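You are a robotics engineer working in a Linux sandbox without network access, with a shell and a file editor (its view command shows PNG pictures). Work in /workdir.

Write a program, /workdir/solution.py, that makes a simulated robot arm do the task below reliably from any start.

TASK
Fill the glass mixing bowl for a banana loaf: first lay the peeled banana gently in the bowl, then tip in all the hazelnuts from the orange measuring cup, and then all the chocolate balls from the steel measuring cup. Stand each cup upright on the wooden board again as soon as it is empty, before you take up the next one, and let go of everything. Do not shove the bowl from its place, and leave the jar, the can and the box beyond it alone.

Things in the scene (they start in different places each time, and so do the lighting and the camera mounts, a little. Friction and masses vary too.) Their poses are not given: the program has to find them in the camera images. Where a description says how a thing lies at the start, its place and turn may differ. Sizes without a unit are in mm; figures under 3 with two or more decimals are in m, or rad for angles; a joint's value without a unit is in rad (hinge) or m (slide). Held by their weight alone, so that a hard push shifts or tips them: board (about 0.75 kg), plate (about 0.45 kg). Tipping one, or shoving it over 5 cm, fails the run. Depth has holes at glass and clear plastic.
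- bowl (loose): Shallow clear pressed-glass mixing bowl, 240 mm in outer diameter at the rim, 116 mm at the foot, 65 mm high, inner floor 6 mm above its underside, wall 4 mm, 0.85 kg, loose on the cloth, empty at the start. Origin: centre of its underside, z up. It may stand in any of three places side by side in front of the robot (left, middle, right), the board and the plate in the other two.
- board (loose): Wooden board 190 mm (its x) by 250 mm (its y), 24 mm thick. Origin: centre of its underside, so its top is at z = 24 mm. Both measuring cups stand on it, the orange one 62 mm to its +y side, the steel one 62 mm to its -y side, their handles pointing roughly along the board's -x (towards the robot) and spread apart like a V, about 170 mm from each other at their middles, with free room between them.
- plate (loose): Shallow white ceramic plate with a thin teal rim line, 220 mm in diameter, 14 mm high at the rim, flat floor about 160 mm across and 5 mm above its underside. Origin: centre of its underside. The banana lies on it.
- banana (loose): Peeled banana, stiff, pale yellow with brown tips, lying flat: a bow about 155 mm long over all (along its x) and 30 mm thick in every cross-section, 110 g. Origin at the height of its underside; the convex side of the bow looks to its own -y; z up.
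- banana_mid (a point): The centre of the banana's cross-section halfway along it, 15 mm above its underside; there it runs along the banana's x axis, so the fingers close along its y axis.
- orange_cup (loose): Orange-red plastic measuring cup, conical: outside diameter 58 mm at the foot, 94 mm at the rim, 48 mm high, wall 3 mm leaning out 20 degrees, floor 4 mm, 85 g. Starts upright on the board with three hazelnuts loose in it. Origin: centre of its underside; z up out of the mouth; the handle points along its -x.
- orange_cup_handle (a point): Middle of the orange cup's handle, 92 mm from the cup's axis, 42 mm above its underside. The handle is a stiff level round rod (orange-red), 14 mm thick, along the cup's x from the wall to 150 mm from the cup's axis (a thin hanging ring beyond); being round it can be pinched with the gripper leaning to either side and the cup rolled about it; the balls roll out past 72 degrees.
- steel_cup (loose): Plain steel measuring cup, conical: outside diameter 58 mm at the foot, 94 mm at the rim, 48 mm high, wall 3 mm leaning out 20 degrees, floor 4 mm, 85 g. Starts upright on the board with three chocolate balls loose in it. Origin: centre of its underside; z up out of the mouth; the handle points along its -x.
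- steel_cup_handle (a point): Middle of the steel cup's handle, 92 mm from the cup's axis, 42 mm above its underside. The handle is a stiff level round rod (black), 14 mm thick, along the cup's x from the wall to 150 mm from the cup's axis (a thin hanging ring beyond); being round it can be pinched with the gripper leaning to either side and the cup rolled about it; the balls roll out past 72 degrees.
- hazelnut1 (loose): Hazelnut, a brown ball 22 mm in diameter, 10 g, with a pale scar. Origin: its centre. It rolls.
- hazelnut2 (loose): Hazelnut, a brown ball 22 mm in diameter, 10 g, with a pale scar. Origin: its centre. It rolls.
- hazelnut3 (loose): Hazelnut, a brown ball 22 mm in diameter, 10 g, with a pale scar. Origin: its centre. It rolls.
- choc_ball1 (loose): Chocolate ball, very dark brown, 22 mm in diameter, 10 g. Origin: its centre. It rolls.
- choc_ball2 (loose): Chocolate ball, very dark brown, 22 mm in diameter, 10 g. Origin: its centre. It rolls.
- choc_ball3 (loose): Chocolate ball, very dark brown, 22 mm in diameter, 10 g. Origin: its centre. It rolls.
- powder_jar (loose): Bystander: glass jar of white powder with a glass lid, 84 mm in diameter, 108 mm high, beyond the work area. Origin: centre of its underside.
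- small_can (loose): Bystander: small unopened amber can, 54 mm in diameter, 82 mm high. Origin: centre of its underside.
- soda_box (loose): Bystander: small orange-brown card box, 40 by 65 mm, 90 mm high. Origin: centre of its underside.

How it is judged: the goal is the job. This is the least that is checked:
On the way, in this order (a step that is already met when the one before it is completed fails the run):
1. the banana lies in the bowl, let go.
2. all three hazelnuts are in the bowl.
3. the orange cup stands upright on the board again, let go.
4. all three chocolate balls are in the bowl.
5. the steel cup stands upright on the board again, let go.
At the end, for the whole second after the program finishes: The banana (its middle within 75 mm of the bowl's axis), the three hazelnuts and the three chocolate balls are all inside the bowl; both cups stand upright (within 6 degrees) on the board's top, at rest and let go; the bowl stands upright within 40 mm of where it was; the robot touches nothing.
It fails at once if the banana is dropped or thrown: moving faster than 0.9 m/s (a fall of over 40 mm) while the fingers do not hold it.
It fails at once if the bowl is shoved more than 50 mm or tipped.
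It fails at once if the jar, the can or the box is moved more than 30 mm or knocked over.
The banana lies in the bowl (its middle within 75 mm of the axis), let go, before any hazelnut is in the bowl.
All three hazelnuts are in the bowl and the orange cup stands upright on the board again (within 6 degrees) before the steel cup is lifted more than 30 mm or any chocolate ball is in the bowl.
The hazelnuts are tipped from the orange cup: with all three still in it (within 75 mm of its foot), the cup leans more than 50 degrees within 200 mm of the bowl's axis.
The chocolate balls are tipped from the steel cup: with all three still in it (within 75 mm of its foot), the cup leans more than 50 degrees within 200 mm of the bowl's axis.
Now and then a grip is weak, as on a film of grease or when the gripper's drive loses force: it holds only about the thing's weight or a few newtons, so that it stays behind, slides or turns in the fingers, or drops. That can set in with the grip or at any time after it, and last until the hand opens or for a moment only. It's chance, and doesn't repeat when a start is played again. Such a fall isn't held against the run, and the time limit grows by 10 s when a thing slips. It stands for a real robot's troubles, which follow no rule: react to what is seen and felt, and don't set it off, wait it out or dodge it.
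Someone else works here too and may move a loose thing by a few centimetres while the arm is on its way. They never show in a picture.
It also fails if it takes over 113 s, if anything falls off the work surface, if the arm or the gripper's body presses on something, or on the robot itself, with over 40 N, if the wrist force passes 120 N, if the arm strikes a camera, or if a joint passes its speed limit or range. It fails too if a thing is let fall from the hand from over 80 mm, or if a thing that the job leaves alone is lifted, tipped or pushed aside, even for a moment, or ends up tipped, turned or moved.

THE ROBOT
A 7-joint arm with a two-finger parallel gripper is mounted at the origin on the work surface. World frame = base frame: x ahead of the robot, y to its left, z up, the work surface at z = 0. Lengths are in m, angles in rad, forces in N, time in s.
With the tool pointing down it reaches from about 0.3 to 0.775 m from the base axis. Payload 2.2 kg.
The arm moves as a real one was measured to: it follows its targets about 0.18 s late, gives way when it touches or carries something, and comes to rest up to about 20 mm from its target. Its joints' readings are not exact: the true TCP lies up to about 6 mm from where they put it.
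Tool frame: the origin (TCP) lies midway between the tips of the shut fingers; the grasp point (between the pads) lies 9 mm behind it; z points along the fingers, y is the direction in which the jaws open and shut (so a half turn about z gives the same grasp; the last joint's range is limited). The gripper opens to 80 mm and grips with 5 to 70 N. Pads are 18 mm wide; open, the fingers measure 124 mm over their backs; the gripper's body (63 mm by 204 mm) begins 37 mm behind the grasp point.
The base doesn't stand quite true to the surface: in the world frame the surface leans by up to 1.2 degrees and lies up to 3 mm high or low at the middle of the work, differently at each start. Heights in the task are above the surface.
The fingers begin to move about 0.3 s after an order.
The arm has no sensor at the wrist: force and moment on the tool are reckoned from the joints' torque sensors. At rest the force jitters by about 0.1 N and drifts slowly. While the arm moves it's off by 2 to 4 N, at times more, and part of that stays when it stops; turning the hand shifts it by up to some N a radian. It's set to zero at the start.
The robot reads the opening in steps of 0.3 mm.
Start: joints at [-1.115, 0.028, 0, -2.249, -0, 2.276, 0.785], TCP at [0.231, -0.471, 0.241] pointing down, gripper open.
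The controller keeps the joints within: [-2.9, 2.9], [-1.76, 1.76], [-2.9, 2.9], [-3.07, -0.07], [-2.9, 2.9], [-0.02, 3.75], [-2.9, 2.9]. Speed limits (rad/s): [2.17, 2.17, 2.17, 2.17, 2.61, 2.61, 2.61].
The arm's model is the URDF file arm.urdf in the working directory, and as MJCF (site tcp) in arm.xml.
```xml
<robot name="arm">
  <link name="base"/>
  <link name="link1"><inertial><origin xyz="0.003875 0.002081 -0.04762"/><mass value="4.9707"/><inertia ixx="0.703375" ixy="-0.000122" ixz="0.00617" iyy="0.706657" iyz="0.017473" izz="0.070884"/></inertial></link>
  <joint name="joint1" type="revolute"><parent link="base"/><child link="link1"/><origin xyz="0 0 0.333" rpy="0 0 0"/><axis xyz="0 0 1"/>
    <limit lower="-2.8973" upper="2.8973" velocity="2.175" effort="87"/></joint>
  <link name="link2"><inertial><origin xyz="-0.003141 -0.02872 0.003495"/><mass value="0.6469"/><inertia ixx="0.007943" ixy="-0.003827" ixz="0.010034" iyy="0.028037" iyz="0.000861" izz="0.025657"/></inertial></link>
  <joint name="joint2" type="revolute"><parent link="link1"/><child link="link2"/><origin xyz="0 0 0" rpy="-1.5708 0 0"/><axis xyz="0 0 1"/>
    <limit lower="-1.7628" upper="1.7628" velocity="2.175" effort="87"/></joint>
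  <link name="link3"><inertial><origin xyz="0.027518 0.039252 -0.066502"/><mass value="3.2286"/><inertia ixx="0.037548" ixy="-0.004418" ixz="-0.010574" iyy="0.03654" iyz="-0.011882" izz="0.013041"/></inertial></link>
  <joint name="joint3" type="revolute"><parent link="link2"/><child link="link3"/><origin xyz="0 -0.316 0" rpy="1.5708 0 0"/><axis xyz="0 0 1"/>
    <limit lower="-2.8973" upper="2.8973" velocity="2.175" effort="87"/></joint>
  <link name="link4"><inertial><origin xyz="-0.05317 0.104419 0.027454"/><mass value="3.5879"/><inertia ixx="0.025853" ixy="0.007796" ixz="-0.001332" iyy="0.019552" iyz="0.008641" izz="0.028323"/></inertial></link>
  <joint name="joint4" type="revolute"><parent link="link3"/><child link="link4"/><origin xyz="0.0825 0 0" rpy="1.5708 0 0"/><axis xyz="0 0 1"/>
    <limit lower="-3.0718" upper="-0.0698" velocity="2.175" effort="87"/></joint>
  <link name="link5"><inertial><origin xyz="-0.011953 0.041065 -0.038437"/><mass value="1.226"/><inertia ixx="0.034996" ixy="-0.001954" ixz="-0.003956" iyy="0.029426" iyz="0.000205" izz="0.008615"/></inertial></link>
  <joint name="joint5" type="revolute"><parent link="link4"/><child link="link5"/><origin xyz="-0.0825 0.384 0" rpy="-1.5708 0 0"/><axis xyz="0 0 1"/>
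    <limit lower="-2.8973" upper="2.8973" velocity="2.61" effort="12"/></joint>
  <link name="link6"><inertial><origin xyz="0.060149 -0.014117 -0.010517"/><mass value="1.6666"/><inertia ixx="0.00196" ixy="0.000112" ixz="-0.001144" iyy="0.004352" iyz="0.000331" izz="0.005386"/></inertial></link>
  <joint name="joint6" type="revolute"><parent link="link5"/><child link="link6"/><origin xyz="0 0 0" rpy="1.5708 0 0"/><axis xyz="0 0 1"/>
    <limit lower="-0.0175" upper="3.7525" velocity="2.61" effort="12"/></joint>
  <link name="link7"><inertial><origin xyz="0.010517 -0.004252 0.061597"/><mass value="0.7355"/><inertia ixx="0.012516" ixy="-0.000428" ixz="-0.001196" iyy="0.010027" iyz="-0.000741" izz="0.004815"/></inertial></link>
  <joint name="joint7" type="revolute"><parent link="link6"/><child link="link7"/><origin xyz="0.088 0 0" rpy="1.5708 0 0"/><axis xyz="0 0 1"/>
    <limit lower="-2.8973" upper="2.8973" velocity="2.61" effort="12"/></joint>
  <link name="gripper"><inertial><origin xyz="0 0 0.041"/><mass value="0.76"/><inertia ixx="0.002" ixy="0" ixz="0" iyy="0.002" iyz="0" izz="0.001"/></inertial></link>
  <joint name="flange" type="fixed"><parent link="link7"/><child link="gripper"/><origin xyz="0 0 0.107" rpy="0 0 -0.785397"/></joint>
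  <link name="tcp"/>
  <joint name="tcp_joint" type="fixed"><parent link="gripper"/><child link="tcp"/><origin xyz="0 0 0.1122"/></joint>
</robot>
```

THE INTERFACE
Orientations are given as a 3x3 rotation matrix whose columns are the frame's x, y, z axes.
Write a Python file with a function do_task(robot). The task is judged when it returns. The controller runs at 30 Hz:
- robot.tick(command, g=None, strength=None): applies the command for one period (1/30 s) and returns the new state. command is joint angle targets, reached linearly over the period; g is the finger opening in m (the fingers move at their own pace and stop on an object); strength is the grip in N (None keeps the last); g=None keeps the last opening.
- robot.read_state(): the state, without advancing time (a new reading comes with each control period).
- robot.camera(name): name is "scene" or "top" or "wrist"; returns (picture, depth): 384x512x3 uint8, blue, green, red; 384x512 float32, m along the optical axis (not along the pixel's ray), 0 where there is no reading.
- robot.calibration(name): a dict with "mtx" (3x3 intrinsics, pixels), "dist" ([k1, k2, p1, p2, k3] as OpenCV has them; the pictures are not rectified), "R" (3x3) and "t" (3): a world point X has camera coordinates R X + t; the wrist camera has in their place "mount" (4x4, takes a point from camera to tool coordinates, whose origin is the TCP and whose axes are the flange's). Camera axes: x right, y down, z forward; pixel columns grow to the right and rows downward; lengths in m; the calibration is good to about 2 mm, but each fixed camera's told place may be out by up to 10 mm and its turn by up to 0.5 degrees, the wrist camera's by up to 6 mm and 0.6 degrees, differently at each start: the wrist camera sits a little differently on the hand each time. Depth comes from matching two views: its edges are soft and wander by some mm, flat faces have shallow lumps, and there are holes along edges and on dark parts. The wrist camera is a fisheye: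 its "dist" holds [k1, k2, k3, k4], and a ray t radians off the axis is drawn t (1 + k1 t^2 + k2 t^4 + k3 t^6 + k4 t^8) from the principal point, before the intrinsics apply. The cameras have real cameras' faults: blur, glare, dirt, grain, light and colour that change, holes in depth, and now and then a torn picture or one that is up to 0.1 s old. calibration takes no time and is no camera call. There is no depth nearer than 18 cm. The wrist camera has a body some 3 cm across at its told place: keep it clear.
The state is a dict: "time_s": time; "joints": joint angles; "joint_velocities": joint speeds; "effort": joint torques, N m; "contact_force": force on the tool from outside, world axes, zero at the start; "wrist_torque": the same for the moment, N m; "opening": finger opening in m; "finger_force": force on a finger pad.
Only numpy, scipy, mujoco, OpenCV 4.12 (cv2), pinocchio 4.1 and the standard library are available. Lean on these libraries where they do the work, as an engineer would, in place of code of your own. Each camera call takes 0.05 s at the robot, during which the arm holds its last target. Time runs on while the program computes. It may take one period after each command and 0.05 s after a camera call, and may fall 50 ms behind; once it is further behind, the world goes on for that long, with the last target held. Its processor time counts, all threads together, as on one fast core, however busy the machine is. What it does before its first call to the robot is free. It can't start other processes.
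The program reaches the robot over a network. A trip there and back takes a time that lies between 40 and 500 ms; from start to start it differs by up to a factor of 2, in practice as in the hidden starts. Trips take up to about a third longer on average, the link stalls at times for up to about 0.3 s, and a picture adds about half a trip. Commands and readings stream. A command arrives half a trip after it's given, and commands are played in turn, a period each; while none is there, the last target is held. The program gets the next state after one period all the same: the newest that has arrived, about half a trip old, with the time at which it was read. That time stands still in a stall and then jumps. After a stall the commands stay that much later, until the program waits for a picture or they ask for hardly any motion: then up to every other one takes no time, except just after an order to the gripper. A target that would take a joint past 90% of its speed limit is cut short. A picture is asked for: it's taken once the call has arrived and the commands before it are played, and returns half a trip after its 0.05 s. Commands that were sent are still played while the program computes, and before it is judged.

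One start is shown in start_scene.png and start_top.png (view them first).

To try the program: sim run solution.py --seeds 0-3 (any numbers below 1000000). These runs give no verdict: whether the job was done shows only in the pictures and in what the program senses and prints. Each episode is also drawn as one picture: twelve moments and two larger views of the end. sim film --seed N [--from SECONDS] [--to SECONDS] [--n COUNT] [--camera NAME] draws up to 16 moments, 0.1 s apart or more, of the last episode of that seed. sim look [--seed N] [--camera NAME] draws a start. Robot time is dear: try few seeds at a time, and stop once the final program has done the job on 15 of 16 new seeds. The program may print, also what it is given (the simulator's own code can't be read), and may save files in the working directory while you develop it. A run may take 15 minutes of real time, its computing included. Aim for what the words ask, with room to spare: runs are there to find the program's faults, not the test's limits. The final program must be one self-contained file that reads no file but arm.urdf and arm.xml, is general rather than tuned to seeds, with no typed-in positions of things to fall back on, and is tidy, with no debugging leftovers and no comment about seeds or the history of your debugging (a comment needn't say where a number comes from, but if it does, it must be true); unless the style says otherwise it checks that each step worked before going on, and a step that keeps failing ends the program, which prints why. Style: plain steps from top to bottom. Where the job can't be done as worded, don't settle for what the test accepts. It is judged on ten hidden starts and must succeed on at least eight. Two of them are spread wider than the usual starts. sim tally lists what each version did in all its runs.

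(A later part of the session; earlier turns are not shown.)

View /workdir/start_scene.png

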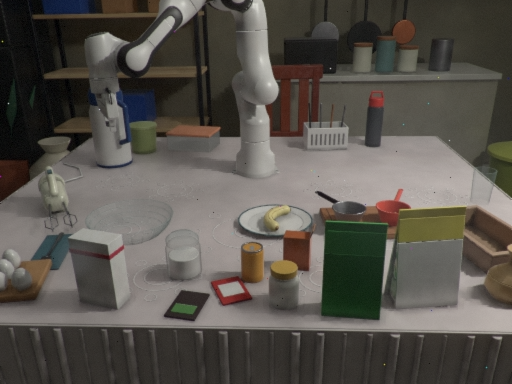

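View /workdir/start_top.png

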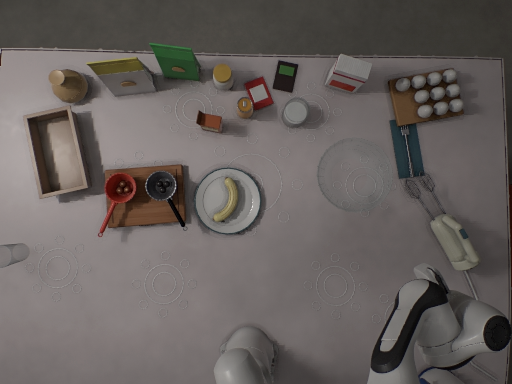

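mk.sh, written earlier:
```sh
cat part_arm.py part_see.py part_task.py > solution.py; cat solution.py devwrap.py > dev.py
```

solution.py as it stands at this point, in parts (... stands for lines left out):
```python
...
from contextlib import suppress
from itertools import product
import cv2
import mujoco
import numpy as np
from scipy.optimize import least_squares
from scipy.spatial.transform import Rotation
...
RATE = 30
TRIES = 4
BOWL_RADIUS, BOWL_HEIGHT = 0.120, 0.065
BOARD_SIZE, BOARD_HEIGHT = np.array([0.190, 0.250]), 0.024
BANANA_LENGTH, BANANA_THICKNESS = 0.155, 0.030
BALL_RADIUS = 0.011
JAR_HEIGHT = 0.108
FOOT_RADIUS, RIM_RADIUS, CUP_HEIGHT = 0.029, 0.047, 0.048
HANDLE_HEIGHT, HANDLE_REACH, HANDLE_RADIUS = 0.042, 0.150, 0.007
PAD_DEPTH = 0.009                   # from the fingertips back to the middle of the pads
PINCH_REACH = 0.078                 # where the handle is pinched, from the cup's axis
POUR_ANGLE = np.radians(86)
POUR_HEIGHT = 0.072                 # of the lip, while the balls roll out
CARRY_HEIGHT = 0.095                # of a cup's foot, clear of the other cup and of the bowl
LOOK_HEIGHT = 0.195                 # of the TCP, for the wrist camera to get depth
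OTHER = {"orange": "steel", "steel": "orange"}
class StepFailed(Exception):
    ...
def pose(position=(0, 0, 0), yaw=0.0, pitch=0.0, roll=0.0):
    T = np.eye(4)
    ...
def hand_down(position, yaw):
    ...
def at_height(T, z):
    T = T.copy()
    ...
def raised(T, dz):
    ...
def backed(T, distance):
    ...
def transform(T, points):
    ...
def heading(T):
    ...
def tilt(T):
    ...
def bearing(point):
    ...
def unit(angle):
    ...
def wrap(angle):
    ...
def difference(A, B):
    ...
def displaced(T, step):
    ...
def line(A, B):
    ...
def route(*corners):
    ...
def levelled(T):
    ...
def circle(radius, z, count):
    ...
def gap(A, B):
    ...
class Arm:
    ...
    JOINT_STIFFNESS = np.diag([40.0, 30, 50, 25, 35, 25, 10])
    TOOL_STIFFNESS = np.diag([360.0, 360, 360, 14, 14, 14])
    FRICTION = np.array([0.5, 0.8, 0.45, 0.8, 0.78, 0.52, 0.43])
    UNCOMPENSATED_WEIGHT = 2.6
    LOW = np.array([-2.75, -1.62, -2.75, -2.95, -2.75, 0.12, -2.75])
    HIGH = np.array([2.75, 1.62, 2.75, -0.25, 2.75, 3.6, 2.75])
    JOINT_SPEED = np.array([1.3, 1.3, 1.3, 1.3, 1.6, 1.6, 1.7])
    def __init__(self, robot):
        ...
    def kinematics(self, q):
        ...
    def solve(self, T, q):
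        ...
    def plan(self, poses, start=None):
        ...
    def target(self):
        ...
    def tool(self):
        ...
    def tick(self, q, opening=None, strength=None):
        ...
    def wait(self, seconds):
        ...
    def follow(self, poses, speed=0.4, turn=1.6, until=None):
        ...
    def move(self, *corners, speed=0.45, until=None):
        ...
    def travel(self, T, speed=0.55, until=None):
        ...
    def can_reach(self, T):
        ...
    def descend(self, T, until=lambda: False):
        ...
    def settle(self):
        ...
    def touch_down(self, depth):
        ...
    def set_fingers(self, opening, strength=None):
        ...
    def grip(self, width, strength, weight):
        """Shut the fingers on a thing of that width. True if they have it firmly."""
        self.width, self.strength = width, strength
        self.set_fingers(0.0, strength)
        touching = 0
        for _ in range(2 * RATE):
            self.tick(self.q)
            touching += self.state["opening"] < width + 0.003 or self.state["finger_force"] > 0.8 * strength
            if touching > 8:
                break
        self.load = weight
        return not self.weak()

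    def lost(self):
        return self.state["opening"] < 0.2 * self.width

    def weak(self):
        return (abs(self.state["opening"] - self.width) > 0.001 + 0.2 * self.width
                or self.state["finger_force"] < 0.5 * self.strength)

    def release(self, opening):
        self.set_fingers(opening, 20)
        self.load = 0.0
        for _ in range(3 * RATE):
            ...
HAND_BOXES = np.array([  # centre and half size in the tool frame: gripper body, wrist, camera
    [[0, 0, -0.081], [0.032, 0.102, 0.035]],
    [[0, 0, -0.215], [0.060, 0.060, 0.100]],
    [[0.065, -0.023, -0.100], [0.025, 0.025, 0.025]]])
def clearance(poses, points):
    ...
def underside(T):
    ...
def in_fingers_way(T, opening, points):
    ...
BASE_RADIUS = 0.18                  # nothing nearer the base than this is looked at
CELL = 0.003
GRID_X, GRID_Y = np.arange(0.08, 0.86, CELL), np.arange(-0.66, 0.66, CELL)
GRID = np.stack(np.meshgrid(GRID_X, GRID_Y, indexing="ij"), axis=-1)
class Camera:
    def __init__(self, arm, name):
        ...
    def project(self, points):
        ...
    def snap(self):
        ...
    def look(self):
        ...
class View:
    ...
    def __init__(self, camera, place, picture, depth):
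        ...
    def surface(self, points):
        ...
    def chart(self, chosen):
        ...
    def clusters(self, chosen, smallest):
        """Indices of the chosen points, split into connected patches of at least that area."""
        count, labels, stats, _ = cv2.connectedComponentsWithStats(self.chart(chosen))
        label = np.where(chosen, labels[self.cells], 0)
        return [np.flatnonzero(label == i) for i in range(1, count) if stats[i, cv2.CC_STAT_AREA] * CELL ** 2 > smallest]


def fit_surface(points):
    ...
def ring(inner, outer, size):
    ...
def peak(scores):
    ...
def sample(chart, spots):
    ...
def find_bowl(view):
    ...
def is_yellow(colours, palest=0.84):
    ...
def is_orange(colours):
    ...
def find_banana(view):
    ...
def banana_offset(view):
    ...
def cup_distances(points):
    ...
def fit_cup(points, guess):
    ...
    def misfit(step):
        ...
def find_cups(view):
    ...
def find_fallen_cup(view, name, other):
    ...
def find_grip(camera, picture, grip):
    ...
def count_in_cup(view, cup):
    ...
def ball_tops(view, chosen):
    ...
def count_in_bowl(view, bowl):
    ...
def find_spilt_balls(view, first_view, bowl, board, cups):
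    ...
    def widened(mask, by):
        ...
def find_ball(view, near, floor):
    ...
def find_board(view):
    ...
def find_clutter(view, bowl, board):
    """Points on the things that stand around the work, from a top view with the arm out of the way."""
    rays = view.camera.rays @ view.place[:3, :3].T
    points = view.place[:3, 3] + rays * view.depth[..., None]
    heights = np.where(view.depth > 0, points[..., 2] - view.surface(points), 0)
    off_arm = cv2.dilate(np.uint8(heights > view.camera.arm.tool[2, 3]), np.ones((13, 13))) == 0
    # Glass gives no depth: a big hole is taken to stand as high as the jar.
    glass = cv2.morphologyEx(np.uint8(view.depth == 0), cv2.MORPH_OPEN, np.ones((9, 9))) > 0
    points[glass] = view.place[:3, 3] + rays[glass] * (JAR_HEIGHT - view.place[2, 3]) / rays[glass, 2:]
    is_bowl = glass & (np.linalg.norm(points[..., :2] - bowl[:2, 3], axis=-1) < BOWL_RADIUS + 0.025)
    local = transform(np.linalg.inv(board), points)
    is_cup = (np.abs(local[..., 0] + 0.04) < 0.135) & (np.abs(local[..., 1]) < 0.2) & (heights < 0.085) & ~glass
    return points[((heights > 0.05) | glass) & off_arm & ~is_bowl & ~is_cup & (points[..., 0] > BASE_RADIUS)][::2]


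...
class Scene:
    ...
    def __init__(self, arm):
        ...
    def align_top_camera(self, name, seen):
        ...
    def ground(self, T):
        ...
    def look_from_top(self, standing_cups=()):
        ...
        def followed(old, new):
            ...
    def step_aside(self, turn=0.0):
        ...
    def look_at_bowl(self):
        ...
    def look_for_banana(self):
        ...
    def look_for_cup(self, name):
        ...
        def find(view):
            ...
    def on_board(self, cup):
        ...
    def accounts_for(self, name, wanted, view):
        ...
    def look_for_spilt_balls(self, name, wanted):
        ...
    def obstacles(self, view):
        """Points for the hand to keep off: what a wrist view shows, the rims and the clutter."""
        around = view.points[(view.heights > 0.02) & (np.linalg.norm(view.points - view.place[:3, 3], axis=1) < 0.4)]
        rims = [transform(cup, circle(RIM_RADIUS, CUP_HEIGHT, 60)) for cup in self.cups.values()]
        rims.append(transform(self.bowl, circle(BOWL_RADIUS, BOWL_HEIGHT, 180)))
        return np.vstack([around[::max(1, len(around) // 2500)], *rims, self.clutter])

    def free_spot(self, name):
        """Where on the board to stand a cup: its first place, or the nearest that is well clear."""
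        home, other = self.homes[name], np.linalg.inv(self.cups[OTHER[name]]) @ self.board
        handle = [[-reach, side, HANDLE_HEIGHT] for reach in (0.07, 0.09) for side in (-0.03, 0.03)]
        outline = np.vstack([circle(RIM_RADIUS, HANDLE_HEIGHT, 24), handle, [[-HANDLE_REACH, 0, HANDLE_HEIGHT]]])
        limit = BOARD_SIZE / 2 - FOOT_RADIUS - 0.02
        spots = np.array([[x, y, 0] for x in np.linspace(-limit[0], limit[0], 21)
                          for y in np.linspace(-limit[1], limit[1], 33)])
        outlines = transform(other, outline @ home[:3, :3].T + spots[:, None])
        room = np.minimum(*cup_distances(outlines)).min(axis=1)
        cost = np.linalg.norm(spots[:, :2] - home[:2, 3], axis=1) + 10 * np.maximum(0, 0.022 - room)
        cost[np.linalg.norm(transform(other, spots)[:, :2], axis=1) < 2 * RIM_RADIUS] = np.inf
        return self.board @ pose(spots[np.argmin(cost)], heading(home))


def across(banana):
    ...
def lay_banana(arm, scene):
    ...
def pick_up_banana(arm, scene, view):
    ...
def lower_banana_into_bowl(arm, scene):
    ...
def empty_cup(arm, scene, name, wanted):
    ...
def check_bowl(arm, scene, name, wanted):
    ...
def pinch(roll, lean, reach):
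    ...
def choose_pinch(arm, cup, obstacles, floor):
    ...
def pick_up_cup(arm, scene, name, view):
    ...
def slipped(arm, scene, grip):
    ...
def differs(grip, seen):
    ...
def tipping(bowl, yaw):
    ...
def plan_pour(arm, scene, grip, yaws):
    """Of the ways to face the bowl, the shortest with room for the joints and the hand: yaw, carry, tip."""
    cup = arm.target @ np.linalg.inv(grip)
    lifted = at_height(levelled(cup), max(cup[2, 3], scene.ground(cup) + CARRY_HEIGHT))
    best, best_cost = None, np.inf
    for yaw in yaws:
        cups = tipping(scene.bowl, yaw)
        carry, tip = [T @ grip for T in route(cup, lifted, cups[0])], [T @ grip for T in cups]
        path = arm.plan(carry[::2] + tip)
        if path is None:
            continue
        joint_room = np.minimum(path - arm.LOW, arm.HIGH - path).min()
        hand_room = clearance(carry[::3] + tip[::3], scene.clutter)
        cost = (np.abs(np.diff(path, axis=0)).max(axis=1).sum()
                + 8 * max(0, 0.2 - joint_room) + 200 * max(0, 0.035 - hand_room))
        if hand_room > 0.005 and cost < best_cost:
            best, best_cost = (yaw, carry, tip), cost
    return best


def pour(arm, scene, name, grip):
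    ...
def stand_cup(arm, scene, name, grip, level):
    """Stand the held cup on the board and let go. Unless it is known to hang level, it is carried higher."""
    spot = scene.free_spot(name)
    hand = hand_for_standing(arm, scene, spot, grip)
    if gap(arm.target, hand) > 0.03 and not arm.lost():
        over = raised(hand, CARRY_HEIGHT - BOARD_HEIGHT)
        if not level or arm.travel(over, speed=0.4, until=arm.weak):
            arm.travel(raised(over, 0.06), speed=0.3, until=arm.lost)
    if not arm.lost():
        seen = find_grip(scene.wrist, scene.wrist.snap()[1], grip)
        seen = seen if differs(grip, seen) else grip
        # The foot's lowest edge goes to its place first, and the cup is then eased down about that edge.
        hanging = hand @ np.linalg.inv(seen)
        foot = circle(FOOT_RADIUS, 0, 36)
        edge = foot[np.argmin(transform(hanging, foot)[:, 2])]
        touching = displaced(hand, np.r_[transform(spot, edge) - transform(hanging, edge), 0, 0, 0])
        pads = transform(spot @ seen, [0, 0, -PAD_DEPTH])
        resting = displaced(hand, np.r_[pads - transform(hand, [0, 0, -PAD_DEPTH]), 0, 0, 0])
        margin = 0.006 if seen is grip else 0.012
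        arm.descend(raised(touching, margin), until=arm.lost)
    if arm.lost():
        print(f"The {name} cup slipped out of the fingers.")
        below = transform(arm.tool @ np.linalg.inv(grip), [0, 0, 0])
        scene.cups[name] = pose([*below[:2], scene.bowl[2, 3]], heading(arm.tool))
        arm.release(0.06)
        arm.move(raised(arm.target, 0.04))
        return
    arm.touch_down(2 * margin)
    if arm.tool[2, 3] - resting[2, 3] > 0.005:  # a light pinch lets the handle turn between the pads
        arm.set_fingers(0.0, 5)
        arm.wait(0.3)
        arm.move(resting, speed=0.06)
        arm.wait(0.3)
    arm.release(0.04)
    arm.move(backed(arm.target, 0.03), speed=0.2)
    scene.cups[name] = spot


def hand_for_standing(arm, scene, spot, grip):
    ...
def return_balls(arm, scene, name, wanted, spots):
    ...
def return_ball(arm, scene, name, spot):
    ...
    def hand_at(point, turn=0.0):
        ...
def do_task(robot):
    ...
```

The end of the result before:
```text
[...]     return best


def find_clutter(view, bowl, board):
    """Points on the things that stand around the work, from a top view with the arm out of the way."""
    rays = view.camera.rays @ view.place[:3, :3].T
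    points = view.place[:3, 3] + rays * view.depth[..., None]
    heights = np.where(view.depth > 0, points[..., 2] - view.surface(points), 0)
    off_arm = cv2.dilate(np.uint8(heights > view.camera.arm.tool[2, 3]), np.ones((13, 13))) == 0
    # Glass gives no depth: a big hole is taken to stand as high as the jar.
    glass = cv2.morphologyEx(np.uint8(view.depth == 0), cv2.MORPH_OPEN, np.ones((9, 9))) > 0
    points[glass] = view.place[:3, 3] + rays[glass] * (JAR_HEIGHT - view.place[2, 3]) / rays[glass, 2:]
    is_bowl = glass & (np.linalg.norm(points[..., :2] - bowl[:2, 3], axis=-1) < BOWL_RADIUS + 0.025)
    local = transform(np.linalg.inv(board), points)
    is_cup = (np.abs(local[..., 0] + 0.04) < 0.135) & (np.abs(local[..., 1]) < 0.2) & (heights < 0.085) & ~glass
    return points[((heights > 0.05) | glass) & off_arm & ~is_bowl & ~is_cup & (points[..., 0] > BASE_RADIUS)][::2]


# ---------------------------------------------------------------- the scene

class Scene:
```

```bash
cd /workdir; python3 - <<'E'
def rep(s,a,b):
    assert a in s,a
    return s.replace(a,b)
s=open('solution.py').read()
s=rep(s,'''        touching = 0
        for _ in range(2 * RATE):
            self.tick(self.q)
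            touching += self.state["opening"] < width + 0.003 or self.state["finger_force"] > 0.8 * strength
            if touching > 8:
                break
''','''        touching = []
        for _ in range(3 * RATE):
            self.tick(self.q)
            if self.state["opening"] < width + 0.003 or self.state["finger_force"] > 0.8 * strength:
                touching.append(self.state["time_s"])
                if touching[-1] - touching[0] > 0.26:
                    break
''')
s=rep(s,"cv2.MORPH_OPEN, np.ones((9, 9))","cv2.MORPH_OPEN, np.ones((15, 15))")
s=rep(s,"glass = cv2.morphologyEx(np.uint8(view.depth == 0), cv2.MORPH_OPEN, np.ones((15, 15))) > 0","disc = cv2.getStructuringElement(cv2.MORPH_ELLIPSE, (15, 15))\n    glass = cv2.morphologyEx(np.uint8(view.depth == 0), cv2.MORPH_OPEN, disc) > 0")
s=rep(s,"        return [np.flatnonzero(label == i) for i in range(1, count) if stats[i, cv2.CC_STAT_AREA] * CELL ** 2 > smallest]","        areas = stats[:, cv2.CC_STAT_AREA] * CELL ** 2\n        return [np.flatnonzero(label == i) for i in range(1, count) if areas[i] > smallest]")
s=rep(s,'''    def lost(self):
''','''    def lost(self):
        """Whether the fingers have shut on nothing."""
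''').replace('''    def weak(self):
''','''    def weak(self):
        """Whether the held thing has shifted between the fingers, or their force has dropped."""
''')
open('solution.py','w').write(s)
E
sh mk.sh; cat > ends.py <<'E'
import sys,re,cv2,numpy as np
fs=re.findall(r'seed (\d+) drawn, picture: (\S+)',open(sys.argv[1]).read());o=[]
for s,f in fs:
    im=cv2.imread(f)[-450:];a=im[0:300,0:600];b=cv2.resize(im[110:330,700:1140],(600,300),interpolation=cv2.INTER_CUBIC)
    r=np.hstack([a,b]);r=np.clip((r/max(80,np.percentile(r,95)))**.8*225,0,255).astype('u1');cv2.putText(r,s,(5,290),0,1,(0,255,255),2);o.append(r)
cv2.imwrite('m.png',np.vstack(o))
E
sim run solution.py --seeds 100-103 > o1; cat o1; python3 ends.py o1
```

View /workdir/m.png

```text
seed 100: ran (68.11 s, 1.49 s of it while the program computed)
  peaks (forces smoothed over 0.04 s; joint_speed as a share of its limit): {'wrist_N': 6.16, 'joint_speed': 0.64}
  printed:
    Done: the bowl is filled and both cups stand on the board.
seed 101: ran (78.6 s, 1.73 s of it while the program computed)
  peaks (forces smoothed over 0.04 s; joint_speed as a share of its limit): {'wrist_N': 4.23, 'joint_speed': 0.63}
  printed:
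    The grip on the banana is weak; putting it down again.
    Done: the bowl is filled and both cups stand on the board.
seed 102: ran (74.35 s, 1.49 s of it while the program computed)
  peaks (forces smoothed over 0.04 s; joint_speed as a share of its limit): {'wrist_N': 6.37, 'joint_speed': 0.64}
  printed:
    The steel cup's handle was not held firmly.
    The steel cup is not empty; taking it up again.
    Done: the bowl is filled and both cups stand on the board.
seed 103: ran (70.43 s, 1.62 s of it while the program computed)
  peaks (forces smoothed over 0.04 s; joint_speed as a share of its limit): {'wrist_N': 6.17, 'joint_speed': 0.64}
  printed:
    Done: the bowl is filled and both cups stand on the board.
seed 100 drawn, picture: /workdir/pics/film_36_100.png
seed 101 drawn, picture: /workdir/pics/film_36_101.png
seed 102 drawn, picture: /workdir/pics/film_36_102.png
seed 103 drawn, picture: /workdir/pics/film_36_103.png
4 run
```

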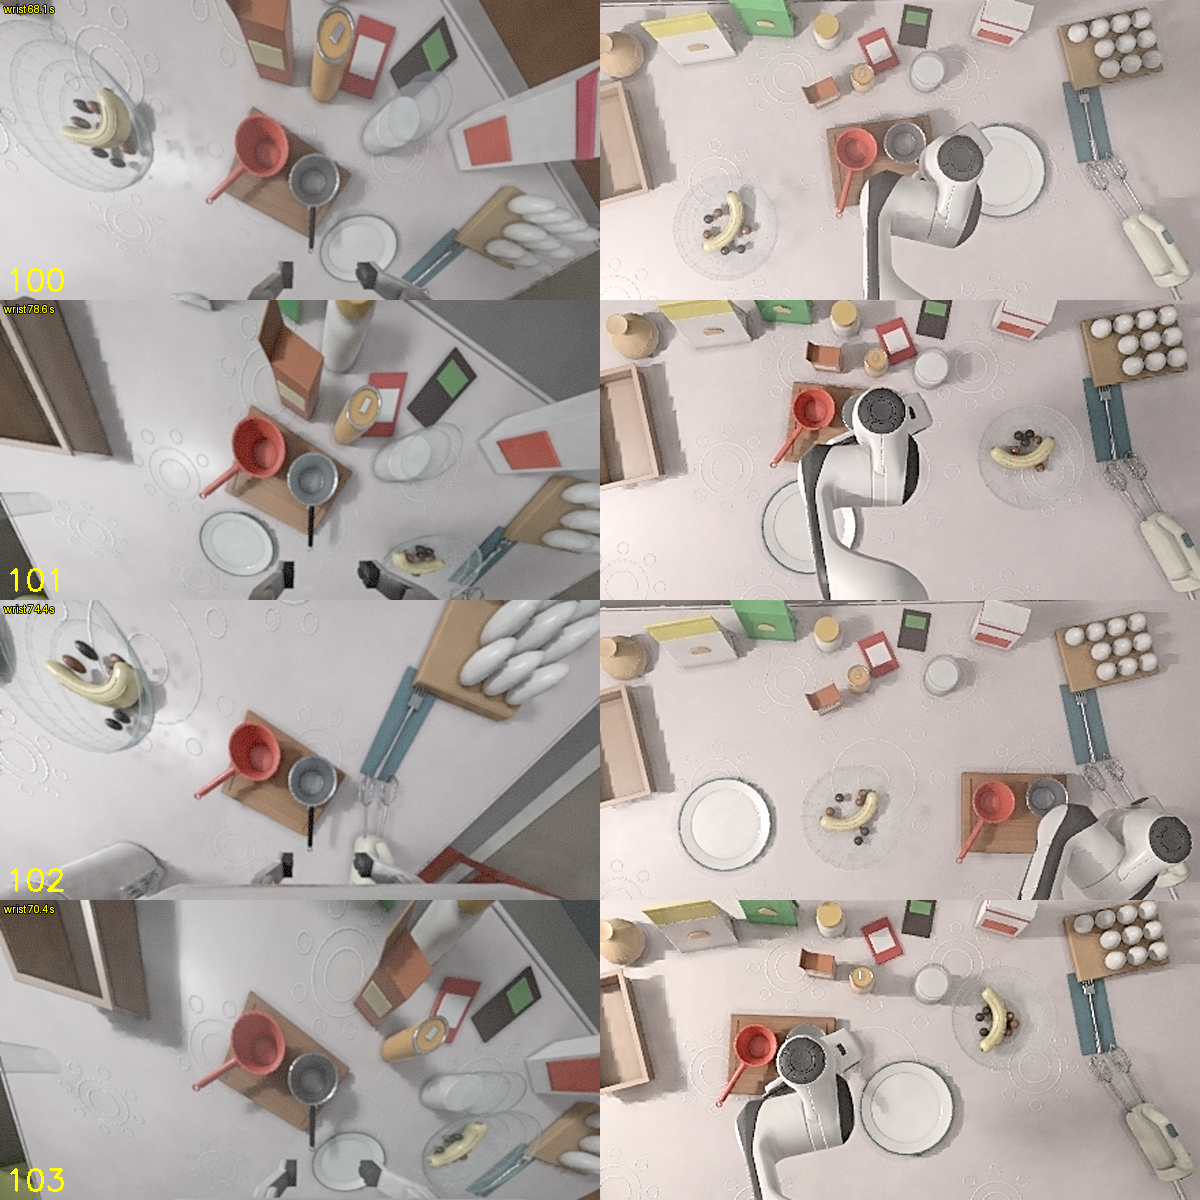

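```bash
cd /workdir; python3 - <<'E'
def rep(s,a,b):
    assert a in s,a
    return s.replace(a,b)
s=open('solution.py').read()
s=rep(s,'''    def free_spot(self, name):''','''    def extra_height(self, cups):
        """How much higher than along these poses a cup must be carried to pass over the clutter."""
        feet = np.array([cup[:3, 3] for cup in cups])
        offsets = self.clutter[:, None] - feet
        passed = np.linalg.norm(offsets[..., :2], axis=2) < RIM_RADIUS + 0.025
        return np.clip(offsets[..., 2][passed].max(initial=-1) + 0.025, 0, 0.06)

    def free_spot(self, name):''')
s=rep(s,'''        carry, tip = [T @ grip for T in route(cup, lifted, cups[0])], [T @ grip for T in cups]
''','''        extra = scene.extra_height(line(lifted, cups[0]))
        carry = [T @ grip for T in route(cup, raised(lifted, extra), raised(cups[0], extra))]
        tip = [T @ grip for T in cups]
''')
s=rep(s,'''        if not level or arm.travel(over, speed=0.4, until=arm.weak):
''','''        extra = scene.extra_height([T @ np.linalg.inv(grip) for T in line(arm.target, over)])
        if not level or arm.travel(raised(over, extra), speed=0.4, until=arm.weak):
''')
open('solution.py','w').write(s)
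E
sh mk.sh; OMP_NUM_THREADS=1 OPENBLAS_NUM_THREADS=1 python3 v13.py; cat > audit.py <<'E'
import pickle,sys,numpy as np
from solution import *
for fn in sys.argv[1:]:
    D=pickle.load(open(fn,'rb'))
    class FR:
        def calibration(s,n): return D['cal'][n]
        def read_state(s): return D['pics'][0][2]
        def camera(s,n): return D['pics'][0][1]
    arm=Arm(FR());sc=Scene(arm);arm.state=D['pics'][1][2];sc.align_top_camera('banana',find_banana(View(sc.wrist,arm.tool@sc.wrist.mount,*D['pics'][1][1])))
    h=(9,0);c=(9,0);g=pinch(0,0,PINCH_REACH)
    for l in D['log'][::3]:
        s=l[2];T=arm.kinematics(s['joints'])[0];h=min(h,(round(clearance([T],sc.clutter),3),s['time_s']))
        if abs(s['opening']-.013)<.002:c=min(c,(round(np.sort(np.minimum(*cup_distances(transform(g@np.linalg.inv(T),sc.clutter))))[2],3),s['time_s']))
    print(fn,'hand',h,'cup',c)
E
sim run dev.py --seeds 103 | head -6; python3 audit.py $(ls -t data/r_*pkl | head -16)
```

```text
  ok [ 0.5  -0.39  0.  ] [0.41 0.03 0.  ] [('orange', np.float64(0.025), 180)] 1.69
0 109 0.2433488312614679
seed 103: ran (71.51 s, 1.93 s of it while the program computed)
  peaks (forces smoothed over 0.04 s; joint_speed as a share of its limit): {'wrist_N': 4.08, 'joint_speed': 0.64}
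  printed:
    69.6 Done: the bowl is filled and both cups stand on the board.
    69.6 END 70.1 data/r_29304_7812.pkl
    18.6 w:count_in_cup 3 | 42.1 w:count_in_cup 0 | 42.1 t:count_in_bowl 3 | 45.2 w:count_in_cup 3 | 69.6 w:count_in_cup 0 | 69.6 t:count_in_bowl 6
data/r_29304_7812.pkl hand (np.float64(0.029), 47.0917) cup (np.float64(0.02), 33.2167)
data/r_28655_92ba.pkl hand (np.float64(0.062), 61.6333) cup (np.float64(0.053), 45.9583)
data/r_28653_782e.pkl hand (np.float64(0.056), 4.9333) cup (np.float64(0.055), 66.8333)
data/r_28461_782e.pkl hand (np.float64(0.056), 4.95) cup (np.float64(0.06), 94.8583)
data/r_28441_2e13.pkl hand (np.float64(0.036), 66.5417) cup (np.float64(0.047), 66.9417)
data/r_28285_743f.pkl hand (np.float64(0.051), 41.8083) cup (np.float64(0.084), 43.7167)
data/r_28272_2e13.pkl hand (np.float64(0.04), 6.975) cup (np.float64(0.091), 31.6)
data/r_28269_782e.pkl hand (np.float64(0.058), 5.1083) cup (np.float64(0.048), 52.525)
data/r_28267_16f4.pkl hand (np.float64(0.038), 15.3) cup (np.float64(0.069), 56.025)
data/r_27930_7f0b.pkl hand (np.float64(0.029), 80.5167) cup (np.float64(0.026), 84.8583)
data/r_27904_edc3.pkl hand (np.float64(0.044), 68.1) cup (np.float64(0.096), 101.4917)
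data/r_27864_a651.pkl hand (np.float64(0.058), 7.1167) cup (np.float64(0.105), 34.475)
data/r_27664_dcb6.pkl hand (np.float64(0.05), 45.2167) cup (np.float64(0.042), 73.3917)
data/r_27562_3ccd.pkl hand (np.float64(0.074), 25.8083) cup (np.float64(0.041), 39.8)
data/r_27502_c355.pkl hand (np.float64(0.036), 53.3) cup (np.float64(0.136), 31.4)
data/r_27296_ef50.pkl hand (np.float64(0.048), 30.4083) cup (np.float64(0.058), 79.2667)
```

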